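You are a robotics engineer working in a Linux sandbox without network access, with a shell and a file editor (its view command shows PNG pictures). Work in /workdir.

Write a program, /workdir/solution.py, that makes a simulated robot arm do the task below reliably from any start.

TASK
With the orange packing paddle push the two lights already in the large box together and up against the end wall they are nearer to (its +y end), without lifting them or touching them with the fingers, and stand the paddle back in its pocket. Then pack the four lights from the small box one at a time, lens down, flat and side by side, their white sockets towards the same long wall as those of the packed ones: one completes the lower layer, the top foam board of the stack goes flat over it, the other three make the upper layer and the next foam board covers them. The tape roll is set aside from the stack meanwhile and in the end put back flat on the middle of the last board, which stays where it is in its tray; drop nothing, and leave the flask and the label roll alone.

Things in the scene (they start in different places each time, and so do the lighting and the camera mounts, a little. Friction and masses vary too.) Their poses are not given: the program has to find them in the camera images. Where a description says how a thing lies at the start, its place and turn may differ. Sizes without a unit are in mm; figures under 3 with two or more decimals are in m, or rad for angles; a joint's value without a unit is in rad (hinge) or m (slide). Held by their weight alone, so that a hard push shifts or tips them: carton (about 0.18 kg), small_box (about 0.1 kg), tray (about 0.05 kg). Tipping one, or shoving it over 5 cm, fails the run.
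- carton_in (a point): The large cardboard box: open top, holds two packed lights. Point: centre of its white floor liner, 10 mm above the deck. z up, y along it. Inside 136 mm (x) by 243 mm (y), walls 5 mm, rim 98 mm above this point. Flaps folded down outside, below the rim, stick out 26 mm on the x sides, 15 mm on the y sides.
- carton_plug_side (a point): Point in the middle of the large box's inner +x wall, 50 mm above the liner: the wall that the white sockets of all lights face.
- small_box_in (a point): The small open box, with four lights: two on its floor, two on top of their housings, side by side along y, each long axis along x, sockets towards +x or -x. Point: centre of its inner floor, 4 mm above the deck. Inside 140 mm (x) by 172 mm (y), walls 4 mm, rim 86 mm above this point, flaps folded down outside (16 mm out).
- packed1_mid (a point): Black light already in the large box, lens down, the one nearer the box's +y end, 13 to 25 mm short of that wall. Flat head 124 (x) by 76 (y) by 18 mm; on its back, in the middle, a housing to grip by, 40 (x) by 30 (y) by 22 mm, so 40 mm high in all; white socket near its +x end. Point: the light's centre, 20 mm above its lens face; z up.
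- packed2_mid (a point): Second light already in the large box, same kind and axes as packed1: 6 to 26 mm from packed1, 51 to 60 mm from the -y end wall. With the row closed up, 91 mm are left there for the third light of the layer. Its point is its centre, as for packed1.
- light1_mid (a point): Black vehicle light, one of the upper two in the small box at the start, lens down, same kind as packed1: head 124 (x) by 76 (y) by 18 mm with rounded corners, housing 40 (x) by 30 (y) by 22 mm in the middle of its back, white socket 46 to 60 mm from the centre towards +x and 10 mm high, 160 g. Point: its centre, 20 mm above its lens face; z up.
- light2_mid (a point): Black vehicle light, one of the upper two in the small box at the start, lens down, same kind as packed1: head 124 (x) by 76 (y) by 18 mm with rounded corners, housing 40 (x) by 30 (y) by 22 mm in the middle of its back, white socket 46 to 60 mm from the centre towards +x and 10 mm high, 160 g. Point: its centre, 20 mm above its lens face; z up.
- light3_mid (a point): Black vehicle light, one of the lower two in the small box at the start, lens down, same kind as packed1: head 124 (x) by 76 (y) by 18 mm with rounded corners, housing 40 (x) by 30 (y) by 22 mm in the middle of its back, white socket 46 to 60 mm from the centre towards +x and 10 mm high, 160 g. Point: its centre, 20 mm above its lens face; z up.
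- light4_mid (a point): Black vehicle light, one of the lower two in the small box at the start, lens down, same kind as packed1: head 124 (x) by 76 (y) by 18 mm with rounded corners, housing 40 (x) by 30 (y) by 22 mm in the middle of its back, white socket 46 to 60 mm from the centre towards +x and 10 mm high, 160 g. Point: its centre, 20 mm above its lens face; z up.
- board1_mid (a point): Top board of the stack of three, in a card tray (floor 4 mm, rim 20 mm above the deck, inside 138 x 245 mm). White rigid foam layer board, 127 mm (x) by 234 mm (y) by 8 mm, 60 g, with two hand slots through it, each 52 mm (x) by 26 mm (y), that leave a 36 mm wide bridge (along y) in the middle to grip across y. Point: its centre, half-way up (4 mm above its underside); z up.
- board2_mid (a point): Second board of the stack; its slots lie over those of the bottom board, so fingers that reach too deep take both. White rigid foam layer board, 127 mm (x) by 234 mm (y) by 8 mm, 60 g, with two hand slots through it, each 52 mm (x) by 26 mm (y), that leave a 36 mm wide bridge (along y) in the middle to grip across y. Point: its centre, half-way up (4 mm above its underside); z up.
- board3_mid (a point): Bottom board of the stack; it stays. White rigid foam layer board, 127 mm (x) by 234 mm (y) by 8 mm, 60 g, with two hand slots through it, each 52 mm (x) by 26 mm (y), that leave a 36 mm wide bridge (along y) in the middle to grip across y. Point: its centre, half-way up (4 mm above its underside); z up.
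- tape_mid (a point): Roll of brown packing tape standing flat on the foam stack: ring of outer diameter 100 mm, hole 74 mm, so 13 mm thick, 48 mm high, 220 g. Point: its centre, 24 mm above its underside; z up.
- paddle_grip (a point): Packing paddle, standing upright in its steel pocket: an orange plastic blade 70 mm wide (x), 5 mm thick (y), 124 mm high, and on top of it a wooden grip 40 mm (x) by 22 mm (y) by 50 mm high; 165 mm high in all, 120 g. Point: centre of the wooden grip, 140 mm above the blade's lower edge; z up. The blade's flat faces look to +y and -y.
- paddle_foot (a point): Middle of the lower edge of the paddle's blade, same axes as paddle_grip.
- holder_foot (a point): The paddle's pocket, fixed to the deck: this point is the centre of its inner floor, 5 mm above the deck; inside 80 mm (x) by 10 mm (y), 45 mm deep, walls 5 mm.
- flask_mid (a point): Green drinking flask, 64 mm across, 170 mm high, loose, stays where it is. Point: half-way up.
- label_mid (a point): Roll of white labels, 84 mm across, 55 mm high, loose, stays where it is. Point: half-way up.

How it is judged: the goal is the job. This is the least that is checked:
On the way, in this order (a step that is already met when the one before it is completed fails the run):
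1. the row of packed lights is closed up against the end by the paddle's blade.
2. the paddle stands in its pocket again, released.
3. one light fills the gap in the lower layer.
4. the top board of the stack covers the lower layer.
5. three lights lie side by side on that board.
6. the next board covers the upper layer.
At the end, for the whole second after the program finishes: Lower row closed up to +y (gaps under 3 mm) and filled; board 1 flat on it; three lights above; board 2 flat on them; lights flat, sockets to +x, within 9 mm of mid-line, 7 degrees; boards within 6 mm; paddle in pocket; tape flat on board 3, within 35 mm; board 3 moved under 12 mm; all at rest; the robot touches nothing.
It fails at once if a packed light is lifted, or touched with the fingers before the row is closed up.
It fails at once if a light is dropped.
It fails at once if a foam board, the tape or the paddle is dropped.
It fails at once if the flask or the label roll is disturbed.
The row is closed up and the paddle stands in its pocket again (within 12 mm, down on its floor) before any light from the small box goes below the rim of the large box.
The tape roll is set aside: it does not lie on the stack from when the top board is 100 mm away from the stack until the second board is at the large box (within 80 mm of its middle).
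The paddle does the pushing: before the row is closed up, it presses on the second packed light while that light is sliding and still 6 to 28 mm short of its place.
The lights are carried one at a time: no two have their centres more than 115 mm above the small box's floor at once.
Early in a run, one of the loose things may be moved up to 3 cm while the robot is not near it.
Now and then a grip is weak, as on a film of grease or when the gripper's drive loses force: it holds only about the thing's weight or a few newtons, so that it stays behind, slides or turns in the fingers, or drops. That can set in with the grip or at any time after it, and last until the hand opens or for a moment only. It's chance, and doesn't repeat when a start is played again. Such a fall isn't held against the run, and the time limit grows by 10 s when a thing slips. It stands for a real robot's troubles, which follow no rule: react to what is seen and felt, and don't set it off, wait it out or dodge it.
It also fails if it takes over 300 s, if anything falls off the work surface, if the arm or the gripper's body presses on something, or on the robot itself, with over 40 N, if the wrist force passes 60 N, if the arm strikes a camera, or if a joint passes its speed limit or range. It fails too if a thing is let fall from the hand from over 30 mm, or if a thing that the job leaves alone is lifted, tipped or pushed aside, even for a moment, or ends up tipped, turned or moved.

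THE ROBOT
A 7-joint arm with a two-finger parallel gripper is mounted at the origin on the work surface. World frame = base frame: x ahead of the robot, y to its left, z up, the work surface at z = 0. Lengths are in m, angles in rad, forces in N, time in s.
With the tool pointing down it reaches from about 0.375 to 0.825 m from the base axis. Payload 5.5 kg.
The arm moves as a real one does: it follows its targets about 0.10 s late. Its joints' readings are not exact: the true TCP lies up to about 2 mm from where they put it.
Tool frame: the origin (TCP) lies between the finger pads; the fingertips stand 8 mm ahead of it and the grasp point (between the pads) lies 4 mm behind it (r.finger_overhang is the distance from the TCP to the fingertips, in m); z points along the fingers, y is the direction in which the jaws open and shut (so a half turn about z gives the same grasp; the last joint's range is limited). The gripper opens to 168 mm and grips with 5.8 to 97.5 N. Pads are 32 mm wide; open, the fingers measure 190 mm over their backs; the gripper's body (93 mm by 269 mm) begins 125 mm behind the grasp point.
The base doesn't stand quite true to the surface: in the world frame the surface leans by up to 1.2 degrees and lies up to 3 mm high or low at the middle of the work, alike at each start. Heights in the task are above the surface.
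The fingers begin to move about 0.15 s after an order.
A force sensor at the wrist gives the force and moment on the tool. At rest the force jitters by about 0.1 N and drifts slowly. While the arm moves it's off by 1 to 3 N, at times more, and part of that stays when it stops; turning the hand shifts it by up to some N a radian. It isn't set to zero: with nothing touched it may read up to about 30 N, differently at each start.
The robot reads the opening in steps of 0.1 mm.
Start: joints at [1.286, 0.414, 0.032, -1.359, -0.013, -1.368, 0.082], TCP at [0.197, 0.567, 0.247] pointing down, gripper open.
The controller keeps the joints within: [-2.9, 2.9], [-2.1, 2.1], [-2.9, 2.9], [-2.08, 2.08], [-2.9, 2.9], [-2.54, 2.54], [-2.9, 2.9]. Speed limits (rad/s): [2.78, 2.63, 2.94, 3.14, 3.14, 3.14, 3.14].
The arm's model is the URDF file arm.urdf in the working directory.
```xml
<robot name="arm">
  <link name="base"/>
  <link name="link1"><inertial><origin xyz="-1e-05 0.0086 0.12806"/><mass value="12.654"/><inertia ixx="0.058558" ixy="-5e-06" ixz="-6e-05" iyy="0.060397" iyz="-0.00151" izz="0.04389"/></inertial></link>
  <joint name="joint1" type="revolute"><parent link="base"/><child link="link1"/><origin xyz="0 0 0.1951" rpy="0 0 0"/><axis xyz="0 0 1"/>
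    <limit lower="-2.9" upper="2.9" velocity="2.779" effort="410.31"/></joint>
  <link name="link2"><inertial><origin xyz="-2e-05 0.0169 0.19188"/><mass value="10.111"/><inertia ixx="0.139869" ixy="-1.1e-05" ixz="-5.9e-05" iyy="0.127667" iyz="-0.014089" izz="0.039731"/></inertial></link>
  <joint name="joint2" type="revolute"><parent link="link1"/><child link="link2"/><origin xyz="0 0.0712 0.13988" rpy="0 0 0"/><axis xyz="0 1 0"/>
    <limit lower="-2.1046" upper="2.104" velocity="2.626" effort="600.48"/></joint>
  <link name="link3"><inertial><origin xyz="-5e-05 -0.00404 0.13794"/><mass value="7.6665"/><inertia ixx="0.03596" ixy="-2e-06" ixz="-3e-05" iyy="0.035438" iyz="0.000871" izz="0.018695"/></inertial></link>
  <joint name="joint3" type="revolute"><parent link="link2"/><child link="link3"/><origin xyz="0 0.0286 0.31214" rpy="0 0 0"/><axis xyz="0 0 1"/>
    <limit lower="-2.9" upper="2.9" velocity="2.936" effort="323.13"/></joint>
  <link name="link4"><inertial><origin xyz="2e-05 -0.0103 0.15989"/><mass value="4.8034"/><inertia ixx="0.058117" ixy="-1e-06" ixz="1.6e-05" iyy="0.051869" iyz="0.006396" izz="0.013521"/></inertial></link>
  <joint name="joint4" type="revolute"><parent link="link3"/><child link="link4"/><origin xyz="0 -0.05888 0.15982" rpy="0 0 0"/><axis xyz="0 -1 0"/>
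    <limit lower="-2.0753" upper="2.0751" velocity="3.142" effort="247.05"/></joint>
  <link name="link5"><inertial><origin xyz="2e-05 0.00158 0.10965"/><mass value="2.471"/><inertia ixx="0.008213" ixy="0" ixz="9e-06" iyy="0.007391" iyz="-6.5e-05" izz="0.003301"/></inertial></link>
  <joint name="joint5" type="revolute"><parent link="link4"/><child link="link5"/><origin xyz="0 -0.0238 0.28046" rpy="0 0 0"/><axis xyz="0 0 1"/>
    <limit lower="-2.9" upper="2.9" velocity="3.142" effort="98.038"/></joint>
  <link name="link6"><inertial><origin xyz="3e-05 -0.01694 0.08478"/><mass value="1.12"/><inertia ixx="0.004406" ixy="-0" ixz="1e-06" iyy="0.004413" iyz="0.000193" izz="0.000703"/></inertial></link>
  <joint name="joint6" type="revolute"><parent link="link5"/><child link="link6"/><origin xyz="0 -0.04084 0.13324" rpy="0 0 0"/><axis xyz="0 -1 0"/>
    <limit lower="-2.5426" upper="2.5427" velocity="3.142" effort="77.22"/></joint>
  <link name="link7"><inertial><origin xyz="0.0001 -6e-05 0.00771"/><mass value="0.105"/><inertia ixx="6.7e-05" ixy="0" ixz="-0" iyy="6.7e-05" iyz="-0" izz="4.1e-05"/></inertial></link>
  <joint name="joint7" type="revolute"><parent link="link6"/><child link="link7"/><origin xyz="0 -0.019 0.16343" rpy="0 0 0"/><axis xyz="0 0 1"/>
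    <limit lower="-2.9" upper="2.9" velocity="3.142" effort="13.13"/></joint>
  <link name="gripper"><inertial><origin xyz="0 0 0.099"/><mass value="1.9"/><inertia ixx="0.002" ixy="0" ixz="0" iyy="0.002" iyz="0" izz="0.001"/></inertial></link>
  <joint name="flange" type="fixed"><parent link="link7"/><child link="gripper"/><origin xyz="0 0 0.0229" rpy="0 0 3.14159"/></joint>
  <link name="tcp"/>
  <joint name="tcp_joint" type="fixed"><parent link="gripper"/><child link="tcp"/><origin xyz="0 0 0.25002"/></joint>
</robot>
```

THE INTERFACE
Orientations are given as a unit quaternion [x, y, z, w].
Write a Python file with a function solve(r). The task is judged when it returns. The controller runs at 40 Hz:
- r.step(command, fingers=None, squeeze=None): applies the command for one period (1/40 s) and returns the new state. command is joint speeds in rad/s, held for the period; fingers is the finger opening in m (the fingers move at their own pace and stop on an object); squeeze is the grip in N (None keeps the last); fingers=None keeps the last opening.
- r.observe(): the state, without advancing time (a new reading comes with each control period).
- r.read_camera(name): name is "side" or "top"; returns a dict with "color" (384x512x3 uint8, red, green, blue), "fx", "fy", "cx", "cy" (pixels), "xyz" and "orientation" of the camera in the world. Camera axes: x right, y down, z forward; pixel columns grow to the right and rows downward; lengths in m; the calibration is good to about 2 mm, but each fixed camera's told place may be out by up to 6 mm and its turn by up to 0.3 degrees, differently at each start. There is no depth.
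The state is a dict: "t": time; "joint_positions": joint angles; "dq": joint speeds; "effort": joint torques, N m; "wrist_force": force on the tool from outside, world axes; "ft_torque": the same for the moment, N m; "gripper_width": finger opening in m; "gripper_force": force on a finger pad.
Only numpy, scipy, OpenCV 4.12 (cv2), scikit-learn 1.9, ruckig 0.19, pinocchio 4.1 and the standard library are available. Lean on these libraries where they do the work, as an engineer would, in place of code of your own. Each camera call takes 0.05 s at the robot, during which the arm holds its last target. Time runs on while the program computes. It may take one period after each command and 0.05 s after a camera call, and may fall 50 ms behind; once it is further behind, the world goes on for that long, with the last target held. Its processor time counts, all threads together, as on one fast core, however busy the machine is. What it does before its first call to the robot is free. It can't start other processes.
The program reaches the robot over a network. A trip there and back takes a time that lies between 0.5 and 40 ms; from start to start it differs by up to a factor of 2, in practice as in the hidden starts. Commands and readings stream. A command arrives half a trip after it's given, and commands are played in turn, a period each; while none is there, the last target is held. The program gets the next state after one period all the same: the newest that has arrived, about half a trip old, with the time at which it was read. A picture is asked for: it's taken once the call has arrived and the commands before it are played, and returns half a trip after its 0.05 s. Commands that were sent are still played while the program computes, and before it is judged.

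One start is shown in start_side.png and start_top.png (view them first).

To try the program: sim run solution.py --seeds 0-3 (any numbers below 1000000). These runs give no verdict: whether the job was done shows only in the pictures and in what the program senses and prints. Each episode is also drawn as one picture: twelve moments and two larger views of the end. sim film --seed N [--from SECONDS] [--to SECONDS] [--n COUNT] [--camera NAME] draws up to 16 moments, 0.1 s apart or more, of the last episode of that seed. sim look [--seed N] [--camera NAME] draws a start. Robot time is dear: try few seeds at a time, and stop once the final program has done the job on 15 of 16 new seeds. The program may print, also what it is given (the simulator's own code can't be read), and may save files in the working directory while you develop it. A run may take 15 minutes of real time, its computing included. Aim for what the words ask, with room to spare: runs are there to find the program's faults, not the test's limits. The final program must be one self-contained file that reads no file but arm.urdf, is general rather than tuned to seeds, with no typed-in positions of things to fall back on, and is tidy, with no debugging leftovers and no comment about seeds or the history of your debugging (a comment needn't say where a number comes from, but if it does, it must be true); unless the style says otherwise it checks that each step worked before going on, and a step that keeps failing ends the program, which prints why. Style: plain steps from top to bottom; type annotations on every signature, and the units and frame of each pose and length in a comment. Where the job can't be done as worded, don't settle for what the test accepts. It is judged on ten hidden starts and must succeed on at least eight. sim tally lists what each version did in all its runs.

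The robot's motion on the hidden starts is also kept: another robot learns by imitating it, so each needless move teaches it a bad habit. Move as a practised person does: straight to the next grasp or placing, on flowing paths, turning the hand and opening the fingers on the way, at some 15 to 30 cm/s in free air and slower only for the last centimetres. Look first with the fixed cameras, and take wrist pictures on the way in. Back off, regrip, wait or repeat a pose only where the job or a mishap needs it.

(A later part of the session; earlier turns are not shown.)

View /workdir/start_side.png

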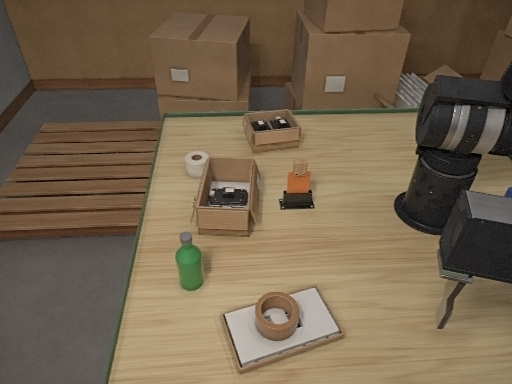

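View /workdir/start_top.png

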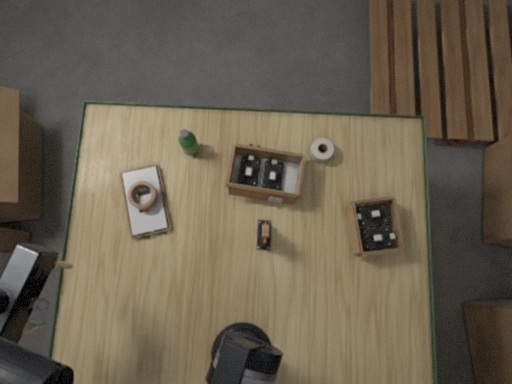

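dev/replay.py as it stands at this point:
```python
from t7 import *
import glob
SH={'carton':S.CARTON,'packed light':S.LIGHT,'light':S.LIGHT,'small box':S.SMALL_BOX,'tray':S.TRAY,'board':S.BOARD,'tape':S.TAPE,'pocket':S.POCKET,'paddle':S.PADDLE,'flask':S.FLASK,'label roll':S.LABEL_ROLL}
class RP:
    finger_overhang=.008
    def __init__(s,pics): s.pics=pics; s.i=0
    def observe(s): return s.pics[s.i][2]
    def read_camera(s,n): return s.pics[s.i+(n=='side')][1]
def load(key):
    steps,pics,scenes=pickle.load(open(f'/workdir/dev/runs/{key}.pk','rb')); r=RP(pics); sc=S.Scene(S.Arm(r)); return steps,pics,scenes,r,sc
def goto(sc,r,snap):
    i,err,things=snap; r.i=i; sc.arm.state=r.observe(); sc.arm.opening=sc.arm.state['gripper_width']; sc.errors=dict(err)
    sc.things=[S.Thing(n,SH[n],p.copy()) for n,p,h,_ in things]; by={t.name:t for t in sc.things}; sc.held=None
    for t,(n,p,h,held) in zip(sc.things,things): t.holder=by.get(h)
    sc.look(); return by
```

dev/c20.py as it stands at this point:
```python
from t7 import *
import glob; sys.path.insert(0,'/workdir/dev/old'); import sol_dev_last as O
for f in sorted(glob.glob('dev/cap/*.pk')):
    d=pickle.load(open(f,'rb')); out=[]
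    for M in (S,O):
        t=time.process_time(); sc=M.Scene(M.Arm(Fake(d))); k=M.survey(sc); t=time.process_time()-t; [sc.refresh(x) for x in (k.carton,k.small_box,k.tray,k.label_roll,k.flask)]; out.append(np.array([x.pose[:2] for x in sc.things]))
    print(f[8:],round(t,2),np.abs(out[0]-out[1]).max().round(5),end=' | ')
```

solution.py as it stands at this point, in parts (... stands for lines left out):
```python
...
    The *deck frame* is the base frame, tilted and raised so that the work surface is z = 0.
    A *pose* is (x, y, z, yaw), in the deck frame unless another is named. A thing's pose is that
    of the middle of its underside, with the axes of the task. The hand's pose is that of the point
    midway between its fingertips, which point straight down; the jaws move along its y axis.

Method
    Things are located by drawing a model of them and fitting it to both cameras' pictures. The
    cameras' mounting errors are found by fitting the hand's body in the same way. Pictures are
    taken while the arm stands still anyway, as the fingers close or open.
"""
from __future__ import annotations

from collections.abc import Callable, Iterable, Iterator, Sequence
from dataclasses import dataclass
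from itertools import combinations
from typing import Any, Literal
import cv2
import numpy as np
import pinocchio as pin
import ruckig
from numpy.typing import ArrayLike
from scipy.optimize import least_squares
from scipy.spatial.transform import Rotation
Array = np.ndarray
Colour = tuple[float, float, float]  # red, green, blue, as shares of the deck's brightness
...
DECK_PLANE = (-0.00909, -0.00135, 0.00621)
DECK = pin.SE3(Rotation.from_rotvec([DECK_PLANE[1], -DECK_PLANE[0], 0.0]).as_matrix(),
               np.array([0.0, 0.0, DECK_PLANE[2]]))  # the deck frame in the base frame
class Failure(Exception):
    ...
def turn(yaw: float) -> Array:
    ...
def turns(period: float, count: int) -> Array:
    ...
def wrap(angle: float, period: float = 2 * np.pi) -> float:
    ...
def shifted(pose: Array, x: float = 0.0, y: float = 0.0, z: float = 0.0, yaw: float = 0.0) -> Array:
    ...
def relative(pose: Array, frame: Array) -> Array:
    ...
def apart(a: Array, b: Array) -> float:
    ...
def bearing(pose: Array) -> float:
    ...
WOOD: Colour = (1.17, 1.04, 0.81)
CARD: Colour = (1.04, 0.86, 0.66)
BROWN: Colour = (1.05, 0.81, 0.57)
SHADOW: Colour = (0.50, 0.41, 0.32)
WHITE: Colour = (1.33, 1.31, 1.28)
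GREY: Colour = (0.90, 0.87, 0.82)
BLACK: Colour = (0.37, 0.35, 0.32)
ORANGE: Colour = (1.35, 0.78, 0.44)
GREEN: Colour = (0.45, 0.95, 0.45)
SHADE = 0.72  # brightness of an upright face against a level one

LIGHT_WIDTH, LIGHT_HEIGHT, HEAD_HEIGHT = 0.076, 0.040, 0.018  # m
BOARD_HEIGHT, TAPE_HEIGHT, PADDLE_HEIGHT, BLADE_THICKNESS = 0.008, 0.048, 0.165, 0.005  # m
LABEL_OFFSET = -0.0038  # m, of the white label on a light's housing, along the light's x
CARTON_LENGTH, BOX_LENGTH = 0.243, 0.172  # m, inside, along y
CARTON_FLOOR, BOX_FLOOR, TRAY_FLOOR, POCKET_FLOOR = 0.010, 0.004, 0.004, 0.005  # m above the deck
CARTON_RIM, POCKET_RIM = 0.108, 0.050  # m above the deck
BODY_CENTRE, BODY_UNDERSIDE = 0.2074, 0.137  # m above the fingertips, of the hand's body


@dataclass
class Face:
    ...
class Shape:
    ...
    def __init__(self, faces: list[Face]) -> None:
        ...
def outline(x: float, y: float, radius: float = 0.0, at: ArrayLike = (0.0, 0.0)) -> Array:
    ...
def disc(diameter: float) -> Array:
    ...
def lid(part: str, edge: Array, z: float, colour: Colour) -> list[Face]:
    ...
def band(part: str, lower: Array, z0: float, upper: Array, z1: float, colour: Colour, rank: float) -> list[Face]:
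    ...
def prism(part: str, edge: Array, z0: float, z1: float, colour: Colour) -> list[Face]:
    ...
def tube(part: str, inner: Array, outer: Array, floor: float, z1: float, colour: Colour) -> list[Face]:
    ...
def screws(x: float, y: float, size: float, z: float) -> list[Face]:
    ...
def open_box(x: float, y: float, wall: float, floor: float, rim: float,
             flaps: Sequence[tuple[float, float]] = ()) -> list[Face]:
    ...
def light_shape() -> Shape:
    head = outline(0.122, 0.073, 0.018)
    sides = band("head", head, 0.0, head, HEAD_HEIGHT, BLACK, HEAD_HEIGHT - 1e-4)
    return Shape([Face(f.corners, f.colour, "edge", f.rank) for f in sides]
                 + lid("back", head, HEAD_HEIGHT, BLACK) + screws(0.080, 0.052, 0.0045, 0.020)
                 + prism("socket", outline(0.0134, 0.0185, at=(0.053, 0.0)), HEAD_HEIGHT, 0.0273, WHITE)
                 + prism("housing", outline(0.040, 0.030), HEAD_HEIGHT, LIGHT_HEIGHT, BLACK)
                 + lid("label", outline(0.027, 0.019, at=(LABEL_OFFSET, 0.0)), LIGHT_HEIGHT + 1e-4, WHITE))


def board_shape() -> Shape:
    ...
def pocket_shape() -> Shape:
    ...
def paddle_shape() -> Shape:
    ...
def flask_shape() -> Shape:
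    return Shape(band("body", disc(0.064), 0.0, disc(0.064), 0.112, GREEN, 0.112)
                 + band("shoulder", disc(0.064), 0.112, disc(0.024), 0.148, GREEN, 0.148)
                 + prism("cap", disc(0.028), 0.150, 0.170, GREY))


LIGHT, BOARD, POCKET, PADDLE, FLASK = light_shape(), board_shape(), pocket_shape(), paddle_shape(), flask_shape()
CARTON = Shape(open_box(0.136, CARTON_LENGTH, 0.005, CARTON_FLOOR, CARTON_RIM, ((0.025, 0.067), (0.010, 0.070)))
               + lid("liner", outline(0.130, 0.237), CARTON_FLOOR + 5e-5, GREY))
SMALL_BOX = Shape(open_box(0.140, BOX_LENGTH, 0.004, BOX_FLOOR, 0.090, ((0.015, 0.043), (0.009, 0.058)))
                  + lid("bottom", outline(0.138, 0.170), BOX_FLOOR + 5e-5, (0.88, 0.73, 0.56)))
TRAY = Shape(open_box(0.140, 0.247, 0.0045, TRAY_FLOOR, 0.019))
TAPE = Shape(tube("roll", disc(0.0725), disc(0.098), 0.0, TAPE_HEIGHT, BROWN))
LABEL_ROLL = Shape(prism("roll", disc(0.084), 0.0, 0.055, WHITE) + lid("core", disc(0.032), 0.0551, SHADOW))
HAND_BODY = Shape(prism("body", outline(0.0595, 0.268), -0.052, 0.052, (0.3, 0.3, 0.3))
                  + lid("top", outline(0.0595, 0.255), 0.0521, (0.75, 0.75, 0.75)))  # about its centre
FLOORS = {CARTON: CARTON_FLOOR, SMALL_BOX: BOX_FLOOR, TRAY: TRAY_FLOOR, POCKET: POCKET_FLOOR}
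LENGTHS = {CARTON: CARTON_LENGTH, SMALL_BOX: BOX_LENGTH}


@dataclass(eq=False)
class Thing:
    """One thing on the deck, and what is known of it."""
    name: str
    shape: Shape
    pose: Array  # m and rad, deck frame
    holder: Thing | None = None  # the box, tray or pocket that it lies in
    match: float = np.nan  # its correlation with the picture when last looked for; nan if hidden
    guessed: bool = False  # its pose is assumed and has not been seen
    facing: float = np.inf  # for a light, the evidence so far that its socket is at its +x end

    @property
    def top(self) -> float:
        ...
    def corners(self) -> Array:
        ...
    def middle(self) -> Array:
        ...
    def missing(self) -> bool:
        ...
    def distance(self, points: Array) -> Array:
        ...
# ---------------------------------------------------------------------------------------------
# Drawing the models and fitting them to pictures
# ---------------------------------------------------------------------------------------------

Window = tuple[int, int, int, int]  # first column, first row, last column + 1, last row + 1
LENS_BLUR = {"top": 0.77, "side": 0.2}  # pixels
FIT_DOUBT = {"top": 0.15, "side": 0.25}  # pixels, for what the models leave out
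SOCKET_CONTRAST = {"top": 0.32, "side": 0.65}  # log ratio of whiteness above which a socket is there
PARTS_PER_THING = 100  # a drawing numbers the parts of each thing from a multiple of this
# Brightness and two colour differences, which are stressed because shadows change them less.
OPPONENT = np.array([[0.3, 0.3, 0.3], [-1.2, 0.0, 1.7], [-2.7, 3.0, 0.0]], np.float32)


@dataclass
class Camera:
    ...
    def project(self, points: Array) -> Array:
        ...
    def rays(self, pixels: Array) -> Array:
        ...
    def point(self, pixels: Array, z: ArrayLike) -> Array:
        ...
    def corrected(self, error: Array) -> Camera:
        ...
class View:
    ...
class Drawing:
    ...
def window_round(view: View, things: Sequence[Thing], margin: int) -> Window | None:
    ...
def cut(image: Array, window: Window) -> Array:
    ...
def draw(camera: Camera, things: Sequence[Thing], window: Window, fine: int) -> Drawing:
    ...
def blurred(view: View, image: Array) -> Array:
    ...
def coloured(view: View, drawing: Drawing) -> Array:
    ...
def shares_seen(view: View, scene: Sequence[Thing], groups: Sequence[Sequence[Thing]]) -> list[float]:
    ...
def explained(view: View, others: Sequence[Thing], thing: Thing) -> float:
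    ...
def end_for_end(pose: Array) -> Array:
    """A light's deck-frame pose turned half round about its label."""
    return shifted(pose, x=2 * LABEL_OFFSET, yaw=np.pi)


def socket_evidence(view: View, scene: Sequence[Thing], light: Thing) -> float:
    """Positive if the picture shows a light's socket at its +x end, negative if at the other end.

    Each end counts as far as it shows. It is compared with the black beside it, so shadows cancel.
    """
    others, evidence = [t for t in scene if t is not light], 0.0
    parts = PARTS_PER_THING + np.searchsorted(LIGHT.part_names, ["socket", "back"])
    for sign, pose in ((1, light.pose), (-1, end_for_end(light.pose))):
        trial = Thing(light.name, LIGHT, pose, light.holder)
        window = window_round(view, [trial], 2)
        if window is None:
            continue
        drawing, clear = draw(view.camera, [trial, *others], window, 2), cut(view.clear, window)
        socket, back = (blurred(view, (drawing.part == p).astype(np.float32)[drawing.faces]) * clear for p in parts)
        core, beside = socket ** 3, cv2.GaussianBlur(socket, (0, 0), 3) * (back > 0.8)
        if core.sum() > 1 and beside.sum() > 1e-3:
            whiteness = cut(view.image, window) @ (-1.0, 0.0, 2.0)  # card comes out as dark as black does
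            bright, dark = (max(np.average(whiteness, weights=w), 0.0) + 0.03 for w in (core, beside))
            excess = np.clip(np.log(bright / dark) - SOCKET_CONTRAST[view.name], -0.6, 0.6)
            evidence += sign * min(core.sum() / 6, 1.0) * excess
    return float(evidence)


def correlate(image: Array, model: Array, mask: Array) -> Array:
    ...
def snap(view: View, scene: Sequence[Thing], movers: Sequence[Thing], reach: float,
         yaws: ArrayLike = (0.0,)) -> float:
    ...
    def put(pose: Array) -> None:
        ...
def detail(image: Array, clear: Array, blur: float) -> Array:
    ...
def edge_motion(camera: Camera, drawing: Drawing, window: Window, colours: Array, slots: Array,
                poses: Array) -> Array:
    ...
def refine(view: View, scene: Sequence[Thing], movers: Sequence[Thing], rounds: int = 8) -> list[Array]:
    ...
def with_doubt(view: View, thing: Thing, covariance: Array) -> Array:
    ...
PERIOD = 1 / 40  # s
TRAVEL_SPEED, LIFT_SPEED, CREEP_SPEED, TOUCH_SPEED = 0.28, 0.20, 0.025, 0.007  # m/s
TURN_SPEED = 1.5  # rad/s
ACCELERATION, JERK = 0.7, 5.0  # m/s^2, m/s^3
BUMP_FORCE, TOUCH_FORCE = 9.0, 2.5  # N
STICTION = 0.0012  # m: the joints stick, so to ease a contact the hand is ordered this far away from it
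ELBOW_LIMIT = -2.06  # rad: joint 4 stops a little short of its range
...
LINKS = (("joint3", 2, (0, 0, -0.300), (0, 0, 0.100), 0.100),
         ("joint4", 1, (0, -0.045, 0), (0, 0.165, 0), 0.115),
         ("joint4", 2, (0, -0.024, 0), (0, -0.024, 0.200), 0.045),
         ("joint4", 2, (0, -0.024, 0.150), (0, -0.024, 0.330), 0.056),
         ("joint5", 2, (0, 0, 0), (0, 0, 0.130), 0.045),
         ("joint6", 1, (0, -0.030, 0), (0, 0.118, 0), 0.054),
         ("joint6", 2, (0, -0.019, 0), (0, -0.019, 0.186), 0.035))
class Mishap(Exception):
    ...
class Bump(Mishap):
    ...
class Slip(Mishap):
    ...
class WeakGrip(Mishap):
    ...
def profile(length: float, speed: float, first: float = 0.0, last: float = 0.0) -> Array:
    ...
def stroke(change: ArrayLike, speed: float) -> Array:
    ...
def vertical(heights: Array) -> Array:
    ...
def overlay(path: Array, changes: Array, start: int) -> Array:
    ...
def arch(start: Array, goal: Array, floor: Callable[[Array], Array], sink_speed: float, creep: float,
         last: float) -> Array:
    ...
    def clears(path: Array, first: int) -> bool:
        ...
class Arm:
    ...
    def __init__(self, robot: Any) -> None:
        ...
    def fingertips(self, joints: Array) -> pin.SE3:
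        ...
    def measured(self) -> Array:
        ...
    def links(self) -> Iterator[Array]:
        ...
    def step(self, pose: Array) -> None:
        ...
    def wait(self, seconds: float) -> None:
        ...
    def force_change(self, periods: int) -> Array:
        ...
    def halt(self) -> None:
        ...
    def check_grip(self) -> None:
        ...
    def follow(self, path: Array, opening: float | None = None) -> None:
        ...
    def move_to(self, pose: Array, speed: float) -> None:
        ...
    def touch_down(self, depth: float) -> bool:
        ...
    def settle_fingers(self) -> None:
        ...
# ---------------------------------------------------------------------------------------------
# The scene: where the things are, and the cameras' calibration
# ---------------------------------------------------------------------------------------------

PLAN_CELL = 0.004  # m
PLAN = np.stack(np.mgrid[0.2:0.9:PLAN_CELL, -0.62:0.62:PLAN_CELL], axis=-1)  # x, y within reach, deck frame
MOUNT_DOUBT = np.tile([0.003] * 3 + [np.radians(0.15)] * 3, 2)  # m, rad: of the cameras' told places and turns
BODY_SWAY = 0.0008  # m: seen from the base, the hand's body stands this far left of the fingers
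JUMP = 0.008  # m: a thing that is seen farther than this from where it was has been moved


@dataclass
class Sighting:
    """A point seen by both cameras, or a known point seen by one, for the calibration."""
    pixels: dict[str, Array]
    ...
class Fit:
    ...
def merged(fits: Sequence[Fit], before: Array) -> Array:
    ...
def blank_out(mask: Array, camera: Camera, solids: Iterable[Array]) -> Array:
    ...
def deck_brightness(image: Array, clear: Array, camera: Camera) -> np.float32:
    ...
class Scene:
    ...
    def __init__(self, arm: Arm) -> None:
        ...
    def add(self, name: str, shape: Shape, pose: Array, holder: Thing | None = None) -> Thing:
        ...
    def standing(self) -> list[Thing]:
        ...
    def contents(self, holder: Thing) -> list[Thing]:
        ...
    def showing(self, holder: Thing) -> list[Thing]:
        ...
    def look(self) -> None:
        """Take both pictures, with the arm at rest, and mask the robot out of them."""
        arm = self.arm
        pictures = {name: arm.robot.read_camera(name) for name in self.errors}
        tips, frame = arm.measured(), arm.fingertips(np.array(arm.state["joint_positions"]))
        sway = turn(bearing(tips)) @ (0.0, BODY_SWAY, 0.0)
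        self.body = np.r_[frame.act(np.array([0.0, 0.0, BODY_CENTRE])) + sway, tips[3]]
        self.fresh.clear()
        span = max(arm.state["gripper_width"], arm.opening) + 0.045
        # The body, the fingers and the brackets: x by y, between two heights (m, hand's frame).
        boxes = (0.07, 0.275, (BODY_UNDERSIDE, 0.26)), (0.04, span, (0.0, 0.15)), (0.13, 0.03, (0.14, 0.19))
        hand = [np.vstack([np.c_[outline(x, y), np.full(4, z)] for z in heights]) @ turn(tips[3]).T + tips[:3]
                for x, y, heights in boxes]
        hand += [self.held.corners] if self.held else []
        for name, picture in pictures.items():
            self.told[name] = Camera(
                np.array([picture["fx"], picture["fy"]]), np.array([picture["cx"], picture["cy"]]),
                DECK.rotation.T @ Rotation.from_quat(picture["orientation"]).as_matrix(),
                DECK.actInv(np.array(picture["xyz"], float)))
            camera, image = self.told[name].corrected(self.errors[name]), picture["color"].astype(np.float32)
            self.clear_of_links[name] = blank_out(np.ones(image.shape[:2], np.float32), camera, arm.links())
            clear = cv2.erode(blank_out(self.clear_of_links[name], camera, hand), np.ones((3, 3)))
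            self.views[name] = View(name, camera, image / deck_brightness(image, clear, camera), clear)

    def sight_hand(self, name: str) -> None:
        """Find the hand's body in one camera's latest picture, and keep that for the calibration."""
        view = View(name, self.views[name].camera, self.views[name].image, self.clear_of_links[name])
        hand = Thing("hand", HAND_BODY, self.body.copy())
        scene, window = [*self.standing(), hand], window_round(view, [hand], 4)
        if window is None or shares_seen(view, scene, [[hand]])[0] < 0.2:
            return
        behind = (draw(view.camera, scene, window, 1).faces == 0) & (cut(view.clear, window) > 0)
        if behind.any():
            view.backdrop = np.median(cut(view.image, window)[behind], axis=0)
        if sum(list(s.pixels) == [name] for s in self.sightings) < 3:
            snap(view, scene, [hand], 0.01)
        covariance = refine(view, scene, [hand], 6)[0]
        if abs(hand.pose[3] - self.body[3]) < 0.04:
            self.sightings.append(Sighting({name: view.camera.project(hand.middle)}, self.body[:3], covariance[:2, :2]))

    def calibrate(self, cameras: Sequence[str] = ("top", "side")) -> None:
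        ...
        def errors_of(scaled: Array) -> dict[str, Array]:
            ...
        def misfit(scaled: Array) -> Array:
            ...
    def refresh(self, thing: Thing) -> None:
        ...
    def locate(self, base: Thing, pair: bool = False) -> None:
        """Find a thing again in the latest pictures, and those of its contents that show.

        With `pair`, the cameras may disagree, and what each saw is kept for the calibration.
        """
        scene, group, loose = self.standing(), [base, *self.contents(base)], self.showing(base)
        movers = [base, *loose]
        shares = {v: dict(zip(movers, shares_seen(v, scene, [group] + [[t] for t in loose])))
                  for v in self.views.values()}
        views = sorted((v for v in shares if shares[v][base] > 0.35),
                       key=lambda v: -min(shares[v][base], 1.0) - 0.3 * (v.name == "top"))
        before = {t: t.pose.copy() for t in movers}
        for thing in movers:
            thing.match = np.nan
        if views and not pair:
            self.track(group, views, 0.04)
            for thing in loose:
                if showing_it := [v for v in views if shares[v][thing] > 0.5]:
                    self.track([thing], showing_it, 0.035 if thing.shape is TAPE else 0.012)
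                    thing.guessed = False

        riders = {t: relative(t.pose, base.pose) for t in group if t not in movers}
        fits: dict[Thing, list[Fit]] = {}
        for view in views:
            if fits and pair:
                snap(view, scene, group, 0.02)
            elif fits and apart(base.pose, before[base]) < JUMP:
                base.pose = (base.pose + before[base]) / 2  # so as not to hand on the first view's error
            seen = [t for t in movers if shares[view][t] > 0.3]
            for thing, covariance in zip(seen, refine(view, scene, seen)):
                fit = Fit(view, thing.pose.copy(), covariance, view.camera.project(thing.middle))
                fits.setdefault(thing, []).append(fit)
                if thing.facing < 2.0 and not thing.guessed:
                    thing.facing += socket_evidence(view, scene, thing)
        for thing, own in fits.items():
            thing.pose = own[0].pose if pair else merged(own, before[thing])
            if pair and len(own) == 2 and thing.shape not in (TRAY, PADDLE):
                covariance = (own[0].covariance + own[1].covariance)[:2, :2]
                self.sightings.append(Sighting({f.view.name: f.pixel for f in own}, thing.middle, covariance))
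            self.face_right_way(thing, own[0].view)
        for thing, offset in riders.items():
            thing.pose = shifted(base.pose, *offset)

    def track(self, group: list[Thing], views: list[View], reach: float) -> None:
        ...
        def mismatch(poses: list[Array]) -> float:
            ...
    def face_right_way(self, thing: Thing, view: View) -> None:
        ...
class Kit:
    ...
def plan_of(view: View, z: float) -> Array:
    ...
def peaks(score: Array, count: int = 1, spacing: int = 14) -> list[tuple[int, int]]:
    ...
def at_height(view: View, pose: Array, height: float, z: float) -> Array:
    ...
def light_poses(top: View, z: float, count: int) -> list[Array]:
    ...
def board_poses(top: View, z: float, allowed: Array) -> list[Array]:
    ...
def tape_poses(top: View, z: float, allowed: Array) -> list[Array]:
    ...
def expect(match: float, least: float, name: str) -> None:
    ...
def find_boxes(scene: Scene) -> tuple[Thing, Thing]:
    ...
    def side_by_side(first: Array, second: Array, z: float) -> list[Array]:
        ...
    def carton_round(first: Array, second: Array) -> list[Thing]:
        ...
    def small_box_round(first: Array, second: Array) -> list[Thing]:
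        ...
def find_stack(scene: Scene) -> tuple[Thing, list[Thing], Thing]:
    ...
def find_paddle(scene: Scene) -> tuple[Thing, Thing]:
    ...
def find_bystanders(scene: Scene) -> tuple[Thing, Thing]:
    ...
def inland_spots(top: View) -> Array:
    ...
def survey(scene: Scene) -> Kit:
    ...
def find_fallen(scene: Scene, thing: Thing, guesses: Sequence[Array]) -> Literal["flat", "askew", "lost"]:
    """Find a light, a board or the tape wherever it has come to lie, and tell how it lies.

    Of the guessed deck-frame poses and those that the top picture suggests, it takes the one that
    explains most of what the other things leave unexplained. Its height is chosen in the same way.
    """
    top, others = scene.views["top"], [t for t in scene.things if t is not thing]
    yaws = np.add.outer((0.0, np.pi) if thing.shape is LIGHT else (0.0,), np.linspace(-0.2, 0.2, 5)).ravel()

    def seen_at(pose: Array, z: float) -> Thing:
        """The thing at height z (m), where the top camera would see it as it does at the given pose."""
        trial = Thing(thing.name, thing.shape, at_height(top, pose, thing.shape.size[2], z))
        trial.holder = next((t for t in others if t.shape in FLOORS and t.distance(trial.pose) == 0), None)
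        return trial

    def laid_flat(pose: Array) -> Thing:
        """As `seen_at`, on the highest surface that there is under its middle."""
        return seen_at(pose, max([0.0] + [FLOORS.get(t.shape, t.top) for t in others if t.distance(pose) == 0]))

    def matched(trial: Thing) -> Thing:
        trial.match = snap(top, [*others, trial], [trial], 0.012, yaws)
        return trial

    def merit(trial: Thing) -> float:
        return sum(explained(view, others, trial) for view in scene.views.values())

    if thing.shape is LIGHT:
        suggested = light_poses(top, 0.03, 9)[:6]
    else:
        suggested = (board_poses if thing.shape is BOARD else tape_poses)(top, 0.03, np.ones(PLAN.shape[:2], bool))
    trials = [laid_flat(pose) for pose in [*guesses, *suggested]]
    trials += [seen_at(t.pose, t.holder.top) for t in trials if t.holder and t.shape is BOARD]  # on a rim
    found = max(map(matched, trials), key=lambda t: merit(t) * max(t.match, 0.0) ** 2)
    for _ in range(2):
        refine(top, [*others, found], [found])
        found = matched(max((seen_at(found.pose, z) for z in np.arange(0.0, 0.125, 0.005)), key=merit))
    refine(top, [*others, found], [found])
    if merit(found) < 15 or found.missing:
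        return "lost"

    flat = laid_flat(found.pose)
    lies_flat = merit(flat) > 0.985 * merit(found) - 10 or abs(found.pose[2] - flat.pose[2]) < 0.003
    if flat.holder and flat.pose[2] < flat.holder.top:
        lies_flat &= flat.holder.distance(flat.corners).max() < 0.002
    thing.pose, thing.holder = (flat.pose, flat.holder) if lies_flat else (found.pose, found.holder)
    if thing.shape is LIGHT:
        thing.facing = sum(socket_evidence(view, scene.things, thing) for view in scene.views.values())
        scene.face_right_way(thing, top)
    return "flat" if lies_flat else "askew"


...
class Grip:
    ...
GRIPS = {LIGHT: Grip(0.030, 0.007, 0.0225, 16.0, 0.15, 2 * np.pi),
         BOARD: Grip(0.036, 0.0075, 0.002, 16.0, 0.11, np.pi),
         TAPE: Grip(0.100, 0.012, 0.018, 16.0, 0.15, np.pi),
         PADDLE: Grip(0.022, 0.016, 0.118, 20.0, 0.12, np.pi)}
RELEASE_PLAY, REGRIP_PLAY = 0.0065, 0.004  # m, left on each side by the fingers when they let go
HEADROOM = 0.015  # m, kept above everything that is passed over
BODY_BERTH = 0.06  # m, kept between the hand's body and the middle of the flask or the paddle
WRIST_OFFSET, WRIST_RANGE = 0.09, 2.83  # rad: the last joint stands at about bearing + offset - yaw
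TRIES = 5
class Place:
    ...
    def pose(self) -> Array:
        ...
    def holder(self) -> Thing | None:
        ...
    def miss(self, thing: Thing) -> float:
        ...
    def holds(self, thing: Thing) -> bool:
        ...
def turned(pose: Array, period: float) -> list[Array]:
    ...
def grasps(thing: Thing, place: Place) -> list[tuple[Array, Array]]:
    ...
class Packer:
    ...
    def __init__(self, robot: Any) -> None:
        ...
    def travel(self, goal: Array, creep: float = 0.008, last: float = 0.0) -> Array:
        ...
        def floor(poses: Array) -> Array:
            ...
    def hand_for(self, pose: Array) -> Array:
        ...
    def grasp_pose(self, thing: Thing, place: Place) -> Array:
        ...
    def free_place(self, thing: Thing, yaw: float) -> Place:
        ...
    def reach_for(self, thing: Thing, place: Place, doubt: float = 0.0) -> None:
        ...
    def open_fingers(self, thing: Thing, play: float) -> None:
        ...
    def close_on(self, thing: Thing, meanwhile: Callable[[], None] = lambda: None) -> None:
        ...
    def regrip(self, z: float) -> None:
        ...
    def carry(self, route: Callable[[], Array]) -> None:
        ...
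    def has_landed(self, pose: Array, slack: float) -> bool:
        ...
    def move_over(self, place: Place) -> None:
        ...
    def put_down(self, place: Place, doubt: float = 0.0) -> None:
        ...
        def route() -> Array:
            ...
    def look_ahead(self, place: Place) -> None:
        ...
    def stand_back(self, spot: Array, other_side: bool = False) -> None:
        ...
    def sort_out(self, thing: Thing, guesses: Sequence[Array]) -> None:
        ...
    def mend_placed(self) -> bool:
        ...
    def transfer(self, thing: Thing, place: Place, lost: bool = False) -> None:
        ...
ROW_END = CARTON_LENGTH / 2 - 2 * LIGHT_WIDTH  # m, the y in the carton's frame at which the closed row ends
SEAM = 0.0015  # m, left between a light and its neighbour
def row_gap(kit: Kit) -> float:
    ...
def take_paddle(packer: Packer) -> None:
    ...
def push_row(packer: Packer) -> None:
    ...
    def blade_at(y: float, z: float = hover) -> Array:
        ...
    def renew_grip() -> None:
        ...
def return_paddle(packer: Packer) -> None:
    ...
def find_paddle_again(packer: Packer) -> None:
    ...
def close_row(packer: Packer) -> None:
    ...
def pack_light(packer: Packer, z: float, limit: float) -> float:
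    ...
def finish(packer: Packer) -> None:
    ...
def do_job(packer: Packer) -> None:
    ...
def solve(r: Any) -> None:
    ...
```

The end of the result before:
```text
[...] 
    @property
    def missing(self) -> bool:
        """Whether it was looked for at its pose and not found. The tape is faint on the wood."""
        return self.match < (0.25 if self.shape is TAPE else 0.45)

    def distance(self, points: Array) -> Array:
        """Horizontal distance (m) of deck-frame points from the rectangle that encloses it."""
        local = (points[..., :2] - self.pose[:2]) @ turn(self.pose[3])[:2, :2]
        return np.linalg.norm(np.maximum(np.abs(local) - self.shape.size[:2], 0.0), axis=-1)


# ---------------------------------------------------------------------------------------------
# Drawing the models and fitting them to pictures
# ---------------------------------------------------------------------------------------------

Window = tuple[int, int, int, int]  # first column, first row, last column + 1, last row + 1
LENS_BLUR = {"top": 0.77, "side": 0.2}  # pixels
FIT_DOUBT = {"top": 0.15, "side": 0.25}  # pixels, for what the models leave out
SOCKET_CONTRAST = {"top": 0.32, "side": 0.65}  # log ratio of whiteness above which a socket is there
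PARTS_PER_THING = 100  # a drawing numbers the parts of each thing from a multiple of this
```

```bash
cd /workdir; cat > dev/trk.py <<'E'
from replay import *
np.set_printoptions(precision=1,linewidth=220)
rows={}
for key in '27068 27414 30113 28389 29677 29564 29030 27318 28370'.split():
    steps,pics,scenes,r,sc=load(key); arm=sc.arm
    q=pics[0][2]['joint_positions']+np.cumsum([s[0] for s in steps],0)/40
    P=np.array([arm.fingertips(x).translation for x in q]); Q=np.array([arm.fingertips(np.array(s[3]['joint_positions'])).translation for s in steps]); T=np.array([s[3]['t'] for s in steps])
    for l in open(f'dev/runs/{key}.txt'):
        w=l.split()
        if w[1]=='land' and w[2] in('board','light','paddle'):
            i=np.searchsorted(T,float(w[0])); h={'board':.002,'light':.0225,'paddle':.118}[w[2]]; rim=.05 if w[2]=='paddle' else .108
            if Q[i,2]-h<.008 and w[2]!='paddle': continue
            j=i
            while Q[j,2]-h<rim and j>i-200: j-=1
            tag=(w[2],round(Q[i,2]-h,2)); rad=S.turn(S.bearing(Q[j]))
            ref=P[j+8] if w[2]=='light' else P[i-10]
            rows.setdefault(tag,[]).append(np.r_[((Q[j]-ref)@rad)[:2],((Q[i-8]-P[i-10])@rad)[:2]]*1e3)
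for k,v in sorted(rows.items()): v=np.array(v); print(k,len(v),'mean',v.mean(0),'sd',v.std(0),'max',abs(v).max(0))
E
OMP_NUM_THREADS=1 python3 dev/trk.py
```

```text
('board', 0.05) 8 mean [ 0.3 -0.4  0.4  0.1] sd [0.2 1.  0.1 0.1] max [0.6 2.1 0.7 0.3]
('board', 0.1) 8 mean [ 0.9 -0.3  0.3  0. ] sd [0.1 0.5 0.1 0.2] max [1.  1.1 0.4 0.4]
('light', 0.01) 9 mean [ 0.1 -0.3  0.4 -0. ] sd [0.3 1.6 0.2 0.4] max [0.6 2.9 1.  0.5]
('light', 0.02) 1 mean [ 0.3  1.4  0.5 -0.1] sd [0. 0. 0. 0.] max [0.3 1.4 0.5 0.1]
('light', 0.06) 27 mean [ 0.2 -0.   0.4 -0. ] sd [0.4 1.3 0.2 0.4] max [1.1 3.  1.  0.7]
('paddle', 0.0) 5 mean [-0.3  0.1  0.6  0. ] sd [0.4 0.8 0.  0.1] max [0.7 1.2 0.7 0.2]
('paddle', 0.01) 4 mean [-0.2  0.6  0.4 -0. ] sd [0.4 0.2 0.1 0.2] max [0.9 0.9 0.6 0.3]
```

```bash
cd /workdir; cp solution.py dev/old/solution_v11.py; python3 - <<'E'
s=open('solution.py').read()
def rep(a,b):
    global s
    assert s.count(a)==1,a
    s=s.replace(a,b)
rep('''    facing: float = np.inf  # for a light, the evidence so far that its socket is at its +x end
''','''    facing: float = np.inf  # for a light, the evidence so far that its socket is at its +x end
    left_at: Array | None = None  # the deck-frame pose at which the hand let go of it, until it is seen there
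''')
rep('SOCKET_CONTRAST = {"top": 0.32,','SOCKET_CONTRAST = {"top": 0.28,')
rep('''    Each end counts as far as it shows. It is compared with the black beside it, so shadows cancel.
''','''    Each end counts as far as it shows. It is compared with the black to its left and right, which
    lies as deep in the shadow of a box's wall as it does.
''')
rep('''        core, beside = socket ** 3, cv2.GaussianBlur(socket, (0, 0), 3) * (back > 0.8)
        if core.sum() > 1 and beside.sum() > 1e-3:
''','''        pixels = np.mgrid[window[0]:window[2], window[1]:window[3]].T
        x = (view.camera.point(pixels, pose[2] + HEAD_HEIGHT) - pose[:3]) @ turn(pose[3])[:, 0]  # m, light's frame
        abreast = np.exp(-((x - SOCKET_OFFSET) / 0.007) ** 2)
        core, beside = socket ** 3, cv2.GaussianBlur(socket, (0, 0), 3) * (back > 0.8) * abreast
        if core.sum() > 1 and beside.sum() > 1e-6:
''')
rep('''LABEL_OFFSET = -0.0038  # m, of the white label on a light's housing, along the light's x
''','''LABEL_OFFSET, SOCKET_OFFSET = -0.0038, 0.053  # m along a light's x, of the label on its housing and of its socket
''')
rep('''prism("socket", outline(0.0134, 0.0185, at=(0.053, 0.0)), HEAD_HEIGHT, 0.0273, WHITE)''','''prism("socket", outline(0.0134, 0.0185, at=(SOCKET_OFFSET, 0.0)), HEAD_HEIGHT, 0.0273, WHITE)''')
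rep('''BODY_SWAY = 0.0008  # m: seen from the base, the hand's body stands this far left of the fingers
''','''BODY_SWAY = (-0.0005, 0.0008, 0.0)  # m, away from the base and to the left: a fitted trim of the hand's body
BODY_DOUBT = {"top": 1.5, "side": 2.5}  # how many times less sure a sighting of the hand is than one of a thing
''')
rep('sway = turn(bearing(tips)) @ (0.0, BODY_SWAY, 0.0)','sway = turn(bearing(tips)) @ BODY_SWAY')
rep('''        covariance = refine(view, scene, [hand], 6)[0]
        if abs(hand.pose[3] - self.body[3]) < 0.04:
            self.sightings.append(Sighting({name: view.camera.project(hand.middle)}, self.body[:3], covariance[:2, :2]))
''','''        covariance = refine(view, scene, [hand], 6)[0][:2, :2] * BODY_DOUBT[name] ** 2
        if abs(hand.pose[3] - self.body[3]) < 0.04:
            self.sightings.append(Sighting({name: view.camera.project(hand.middle)}, self.body[:3], covariance))

    def sight_left(self, thing: Thing) -> None:
        """Keep a thing just put down for the calibration: the pads centred it, so its y is well known."""
        left, thing.left_at = thing.left_at, None
        if left is not None and apart(left, thing.pose) < 0.006:
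            spread = turn(left[3])[:2, :2] * (0.02, 0.0004)  # m, along its x and its y
            pixel = self.views["top"].camera.project(thing.middle)
            self.sightings.append(Sighting({"top": pixel}, np.r_[left[:2], thing.middle[2]], spread @ spread.T))
''')
rep('''                fits.setdefault(thing, []).append(fit)
                if thing.facing < 2.0 and not thing.guessed:
''','''                fits.setdefault(thing, []).append(fit)
            for thing in loose or [base]:
                if thing.facing < 2.0 and not thing.guessed:
''')
rep('''            self.face_right_way(thing, own[0].view)
''','''            self.face_right_way(thing, own[0].view)
            self.sight_left(thing)
''')
rep('''        if thing.shape is LIGHT:
            thing.facing = 0.4''','''        if thing.shape in (LIGHT, BOARD):
            thing.left_at = thing.pose.copy()
        if thing.shape is LIGHT:
            thing.facing = 0.4''')
rep('''    cameras' mounting errors are found by fitting the hand's body in the same way. Pictures are
    taken while the arm stands still anyway, as the fingers close or open.''','''    cameras' mounting errors are found by fitting the hand's body, and what it has put down, in the
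    same way. Pictures are taken while the arm stands still anyway, as the fingers close or open.''')
open('solution.py','w').write(s)
E
awk 'length>120' solution.py; OMP_NUM_THREADS=1 python3 dev/sock.py | awk '{print}' | grep -vE "^(28053|29434|29513|25987)" | head -90
```

```text
30027 IndexError('list index out of range')
182
26321 9 7 [ 3.37 -4.23] [0.91 0.  ] [0.97 0.  ]
26321 11 6 [ 5.97 13.57] [0.6 0. ] [0.9  0.03]
26321 11 7 [ 3.62 -3.98] [0.98 0.  ] [0.99 0.  ]
26321 13 6 [ 6.13 13.73] [0.6  0.54] [0.9  0.08]
26430 9 6 [-0.24 -7.84] [0.58 0.  ] [1.01 0.  ]
26430 11 6 [ 0.21 -7.39] [0.65 0.  ] [1.06 0.04]
26430 11 7 [ 3.93 11.53] [1.2 0.6] [0.94 0.25]
26430 13 7 [ 4.58 12.18] [1.2 0.6] [0.95 0.19]
27027 11 6 [ -3.33 -10.93] [0.1 0.6] [0.59 0.61]
27027 11 7 [ 4.9  12.49] [0.6 0.6] [0.32 0.69]
27027 13 7 [ 4.29 11.89] [0.6 0.6] [0.43 0.68]
27068 9 7 [-2.88  4.71] [0.34 0.6 ] [0.92 0.74]
27068 11 7 [-2.88  4.72] [0.32 0.6 ] [0.93 0.74]
27068 13 6 [ 2.39 -5.21] [0.6 0.6] [0.96 0.71]
27068 13 7 [-2.69  4.91] [0.37 0.6 ] [0.93 0.74]
27068 15 6 [ 2.42 -5.18] [0.6 0.6] [0.96 0.71]
27308 9 6 [1.15 8.75] [0.6 0.6] [0.94 0.7 ]
27308 11 6 [1.25 8.85] [0.6 0.6] [0.94 0.7 ]
27308 11 7 [ 5.21 -2.39] [0.6 0.6] [0.9  0.73]
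27308 13 7 [ 5.72 -1.88] [0.6 0.6] [0.71 0.74]
27318 9 6 [1.99 9.59] [0.84 0.  ] [0.98 0.  ]
27318 11 6 [ 2.42 10.02] [0.93 0.  ] [1.04 0.  ]
27318 11 7 [-0.06 -7.66] [0.21 0.19] [0.87 0.16]
27318 13 7 [-0.53 -8.12] [0.19 0.  ] [0.88 0.06]
27414 9 6 [ -3.46 -11.06] [0.56 0.  ] [0.91 0.08]
27414 11 6 [ -3.9  -11.49] [0.52 0.  ] [0.91 0.08]
27414 11 7 [-1.97  5.63] [0.53 0.6 ] [0.93 0.09]
27414 13 7 [-1.67  5.93] [0.52 0.6 ] [0.93 0.09]
27469 9 6 [ -5.08 -12.68] [0.6  0.21] [0.9  0.03]
27469 11 6 [ -5.39 -12.98] [0.6 0.6] [0.91 0.08]
27469 11 7 [1.84 9.44] [0.78 0.15] [0.9  0.11]
27469 13 7 [2.12 9.72] [ 0.72 -0.08] [0.91 0.11]
28274 6 6 [-0.01 -7.61] [0.58 0.  ] [0.91 0.  ]
28274 13 6 [ 2.27 -5.32] [0.58 0.28] [1.   0.08]
28274 13 7 [ 2.92 10.52] [0.75 0.6 ] [0.86 0.14]
28274 15 6 [ 2.46 -5.13] [0.61 0.  ] [1.01 0.  ]
28370 9 7 [-1.2 -8.8] [0.63 0.6 ] [0.99 0.6 ]
28370 11 6 [-3.63  3.97] [0.6 0.6] [0.26 0.66]
28370 11 7 [-0.12 -7.71] [0.6 0.6] [0.23 0.59]
28370 13 6 [-4.01  3.59] [1.09 0.6 ] [0.93 0.67]
28389 9 7 [ 3.19 10.79] [0.76 0.6 ] [0.99 0.67]
28389 11 6 [ 0.23 -7.37] [0.6 0.6] [0.6 0.7]
28389 11 7 [ 3.16 10.76] [0.32 0.6 ] [0.54 0.67]
28389 13 6 [-0.19 -7.79] [0.6 0.6] [0.89 0.7 ]
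28773 9 5 [-5.12  2.48] [0.25 0.24] [0.9  0.03]
28773 9 6 [ 0.38 -7.22] [-0.51 -0.15] [0.89 0.08]
28773 12 5 [-5.4  2.2] [0.35 0.  ] [0.9 0. ]
28773 12 6 [ -3.56 -11.16] [0.6 0. ] [0.82 0.07]
28773 14 6 [ -3.34 -10.94] [0.6  0.53] [0.82 0.07]
29030 11 7 [ 0.57 -7.03] [0.6 0.6] [0.97 0.63]
29030 13 6 [-4.05  3.55] [0.49 0.6 ] [0.84 0.76]
29030 13 7 [ 0.7  -6.89] [0.6 0.6] [0.99 0.63]
29030 15 7 [ 0.71 -6.89] [0.6 0.6] [0.99 0.62]
29564 11 6 [-1.14 -8.74] [0.8 0.6] [1.02 0.63]
29564 11 7 [ 4.89 12.48] [0.  0.6] [0.12 0.79]
29564 13 7 [ 4.56 12.16] [0.6 0.6] [0.51 0.78]
29677 9 7 [ 2.16 -5.44] [0.  0.6] [0.27 0.49]
29677 11 6 [1.  8.6] [0.  0.6] [0.   0.57]
29677 11 7 [ 2.43 -5.16] [0.6 0.6] [0.39 0.49]
29677 13 6 [1.02 8.62] [0.  0.6] [0.   0.58]
29756 12 6 [-2.38 -9.98] [0.62 0.6 ] [1.01 0.17]
29756 12 7 [ 2.85 10.45] [0.89 0.  ] [0.95 0.  ]
30011 7 7 [-5.87  1.73] [0.59 0.  ] [0.99 0.  ]
30011 13 6 [ 2.79 -4.81] [0.3  0.46] [0.92 0.11]
30011 13 7 [2.26 9.86] [0.6 0.6] [0.93 0.07]
30011 15 6 [ 2.44 -5.16] [0.31 0.53] [0.93 0.12]
30027 9 7 [ 3.65 11.24] [0.75 0.6 ] [1.   0.65]
30027 11 6 [-1.34 -8.94] [0.6 0.6] [0.93 0.68]
30027 11 7 [ 3.78 11.37] [0.32 0.6 ] [0.86 0.65]
30027 13 6 [-1.03 -8.63] [0.6 0.6] [0.94 0.67]
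30113 9 6 [ 2.91 -4.69] [0.65 0.6 ] [0.94 0.73]
30113 11 6 [ 2.82 -4.78] [0.65 0.6 ] [0.94 0.73]
30113 11 7 [-2.65  4.95] [0.41 0.6 ] [0.97 0.7 ]
30113 13 7 [-2.61  4.99] [0.13 0.6 ] [0.94 0.7 ]
[11.76  6.52  5.14  4.08  3.85  3.37  3.09  2.99  2.83  2.75  2.62  2.43  2.29  2.2   1.96  1.72  1.54  1.31  0.99  0.53  0.24  0.18  0.06]
```

```bash
cd /workdir; sed -i 's/for thing in loose or \[base\]:/for thing in movers:/' solution.py; cat > dev/sock3.py <<'E'
from replay import *
import glob,multiprocessing as mp
np.set_printoptions(precision=2,linewidth=220)
def work(key):
    res=[]
    steps,pics,scenes,r,sc=load(key)
    for k,snap in enumerate(scenes):
        if k<4: continue
        by=goto(sc,r,snap); c=by['carton']
        if S.apart(sc.arm.measured(),c.pose)<.15 or pics[snap[0]][2]['gripper_width']<0: continue
        for l in sc.showing(c):
            j=sc.things.index(l)
            if l.name!='light' or snap[2][j][3] or scenes[k-1][2][j][2]!='carton' or any(t[3] and t[0]=='board' and t[2]=='carton' for t in snap[2]): continue
            res.append((*[round(S.socket_evidence(v,sc.things,l),2) for v in sc.views.values()],*[round(float(S.shares_seen(v,sc.things,[[l]])[0]),2) for v in sc.views.values()],key,k,j))
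    return res
if __name__=='__main__':
    out=sum(mp.Pool(4).map(work,'27068 27414 30113 28389 29677 29564 29030 27318 28370 26321 26430 27308 27469 29756 27027'.split()),[])
    print(len(out))
    for f in(lambda r:r[0],lambda r:r[1],lambda r:r[0]+r[1]): print(*sorted(out,key=f)[:5],sep='\n'); print()
    for f in sorted(glob.glob('dev/cap/*.pk')):
        sc=S.Scene(S.Arm(Fake(pickle.load(open(f,'rb'))))); k=S.survey(sc); print([round(float(t.facing),1) for t in sc.showing(k.small_box)],end=' ')
E
OMP_NUM_THREADS=1 python3 dev/sock3.py
```

```text
107
(0.0, 1.2, 0.0, 0.46, '28370', 17, 4)
(0.0, 1.04, 0.36, 0.88, '28370', 17, 7)
(0.26, 0.27, 1.02, 0.33, '27027', 12, 5)
(0.36, 1.1, 1.01, 0.51, '27027', 14, 5)
(0.48, 1.2, 1.0, 0.88, '27068', 6, 5)

(0.78, -0.19, 1.04, 0.38, '29677', 12, 4)
(0.93, -0.01, 1.02, 0.07, '29756', 17, 6)
(0.6, 0.0, 0.97, 0.0, '27414', 7, 4)
(0.92, 0.0, 1.03, 0.0, '28370', 12, 4)
(0.71, 0.23, 1.04, 0.45, '29677', 14, 4)

(0.26, 0.27, 1.02, 0.33, '27027', 12, 5)
(0.78, -0.19, 1.04, 0.38, '29677', 12, 4)
(0.6, 0.0, 0.97, 0.0, '27414', 7, 4)
(0.92, 0.0, 1.03, 0.0, '28370', 12, 4)
(0.64, 0.28, 1.07, 0.17, '29756', 17, 5)

[1.3, 1.4] [0.9, 1.3] [1.5, 1.3] [1.9, 2.0] [1.0, 1.8] [1.5, 1.5] [2.0, 2.1] [1.9, 2.0] [1.8, 0.8] [2.4, 1.8] [1.9, 1.9] [2.0, 1.4] [1.2, 1.6] [2.1, 1.7] [2.0, 2.2] [1.8, 1.6] [2.1, 2.2] [1.2, 1.7] [1.5, 1.3] [1.9, 2.4] [1.6, 1.3] [2.0, 1.5] [2.4, 2.2] [2.1, 1.8]
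```

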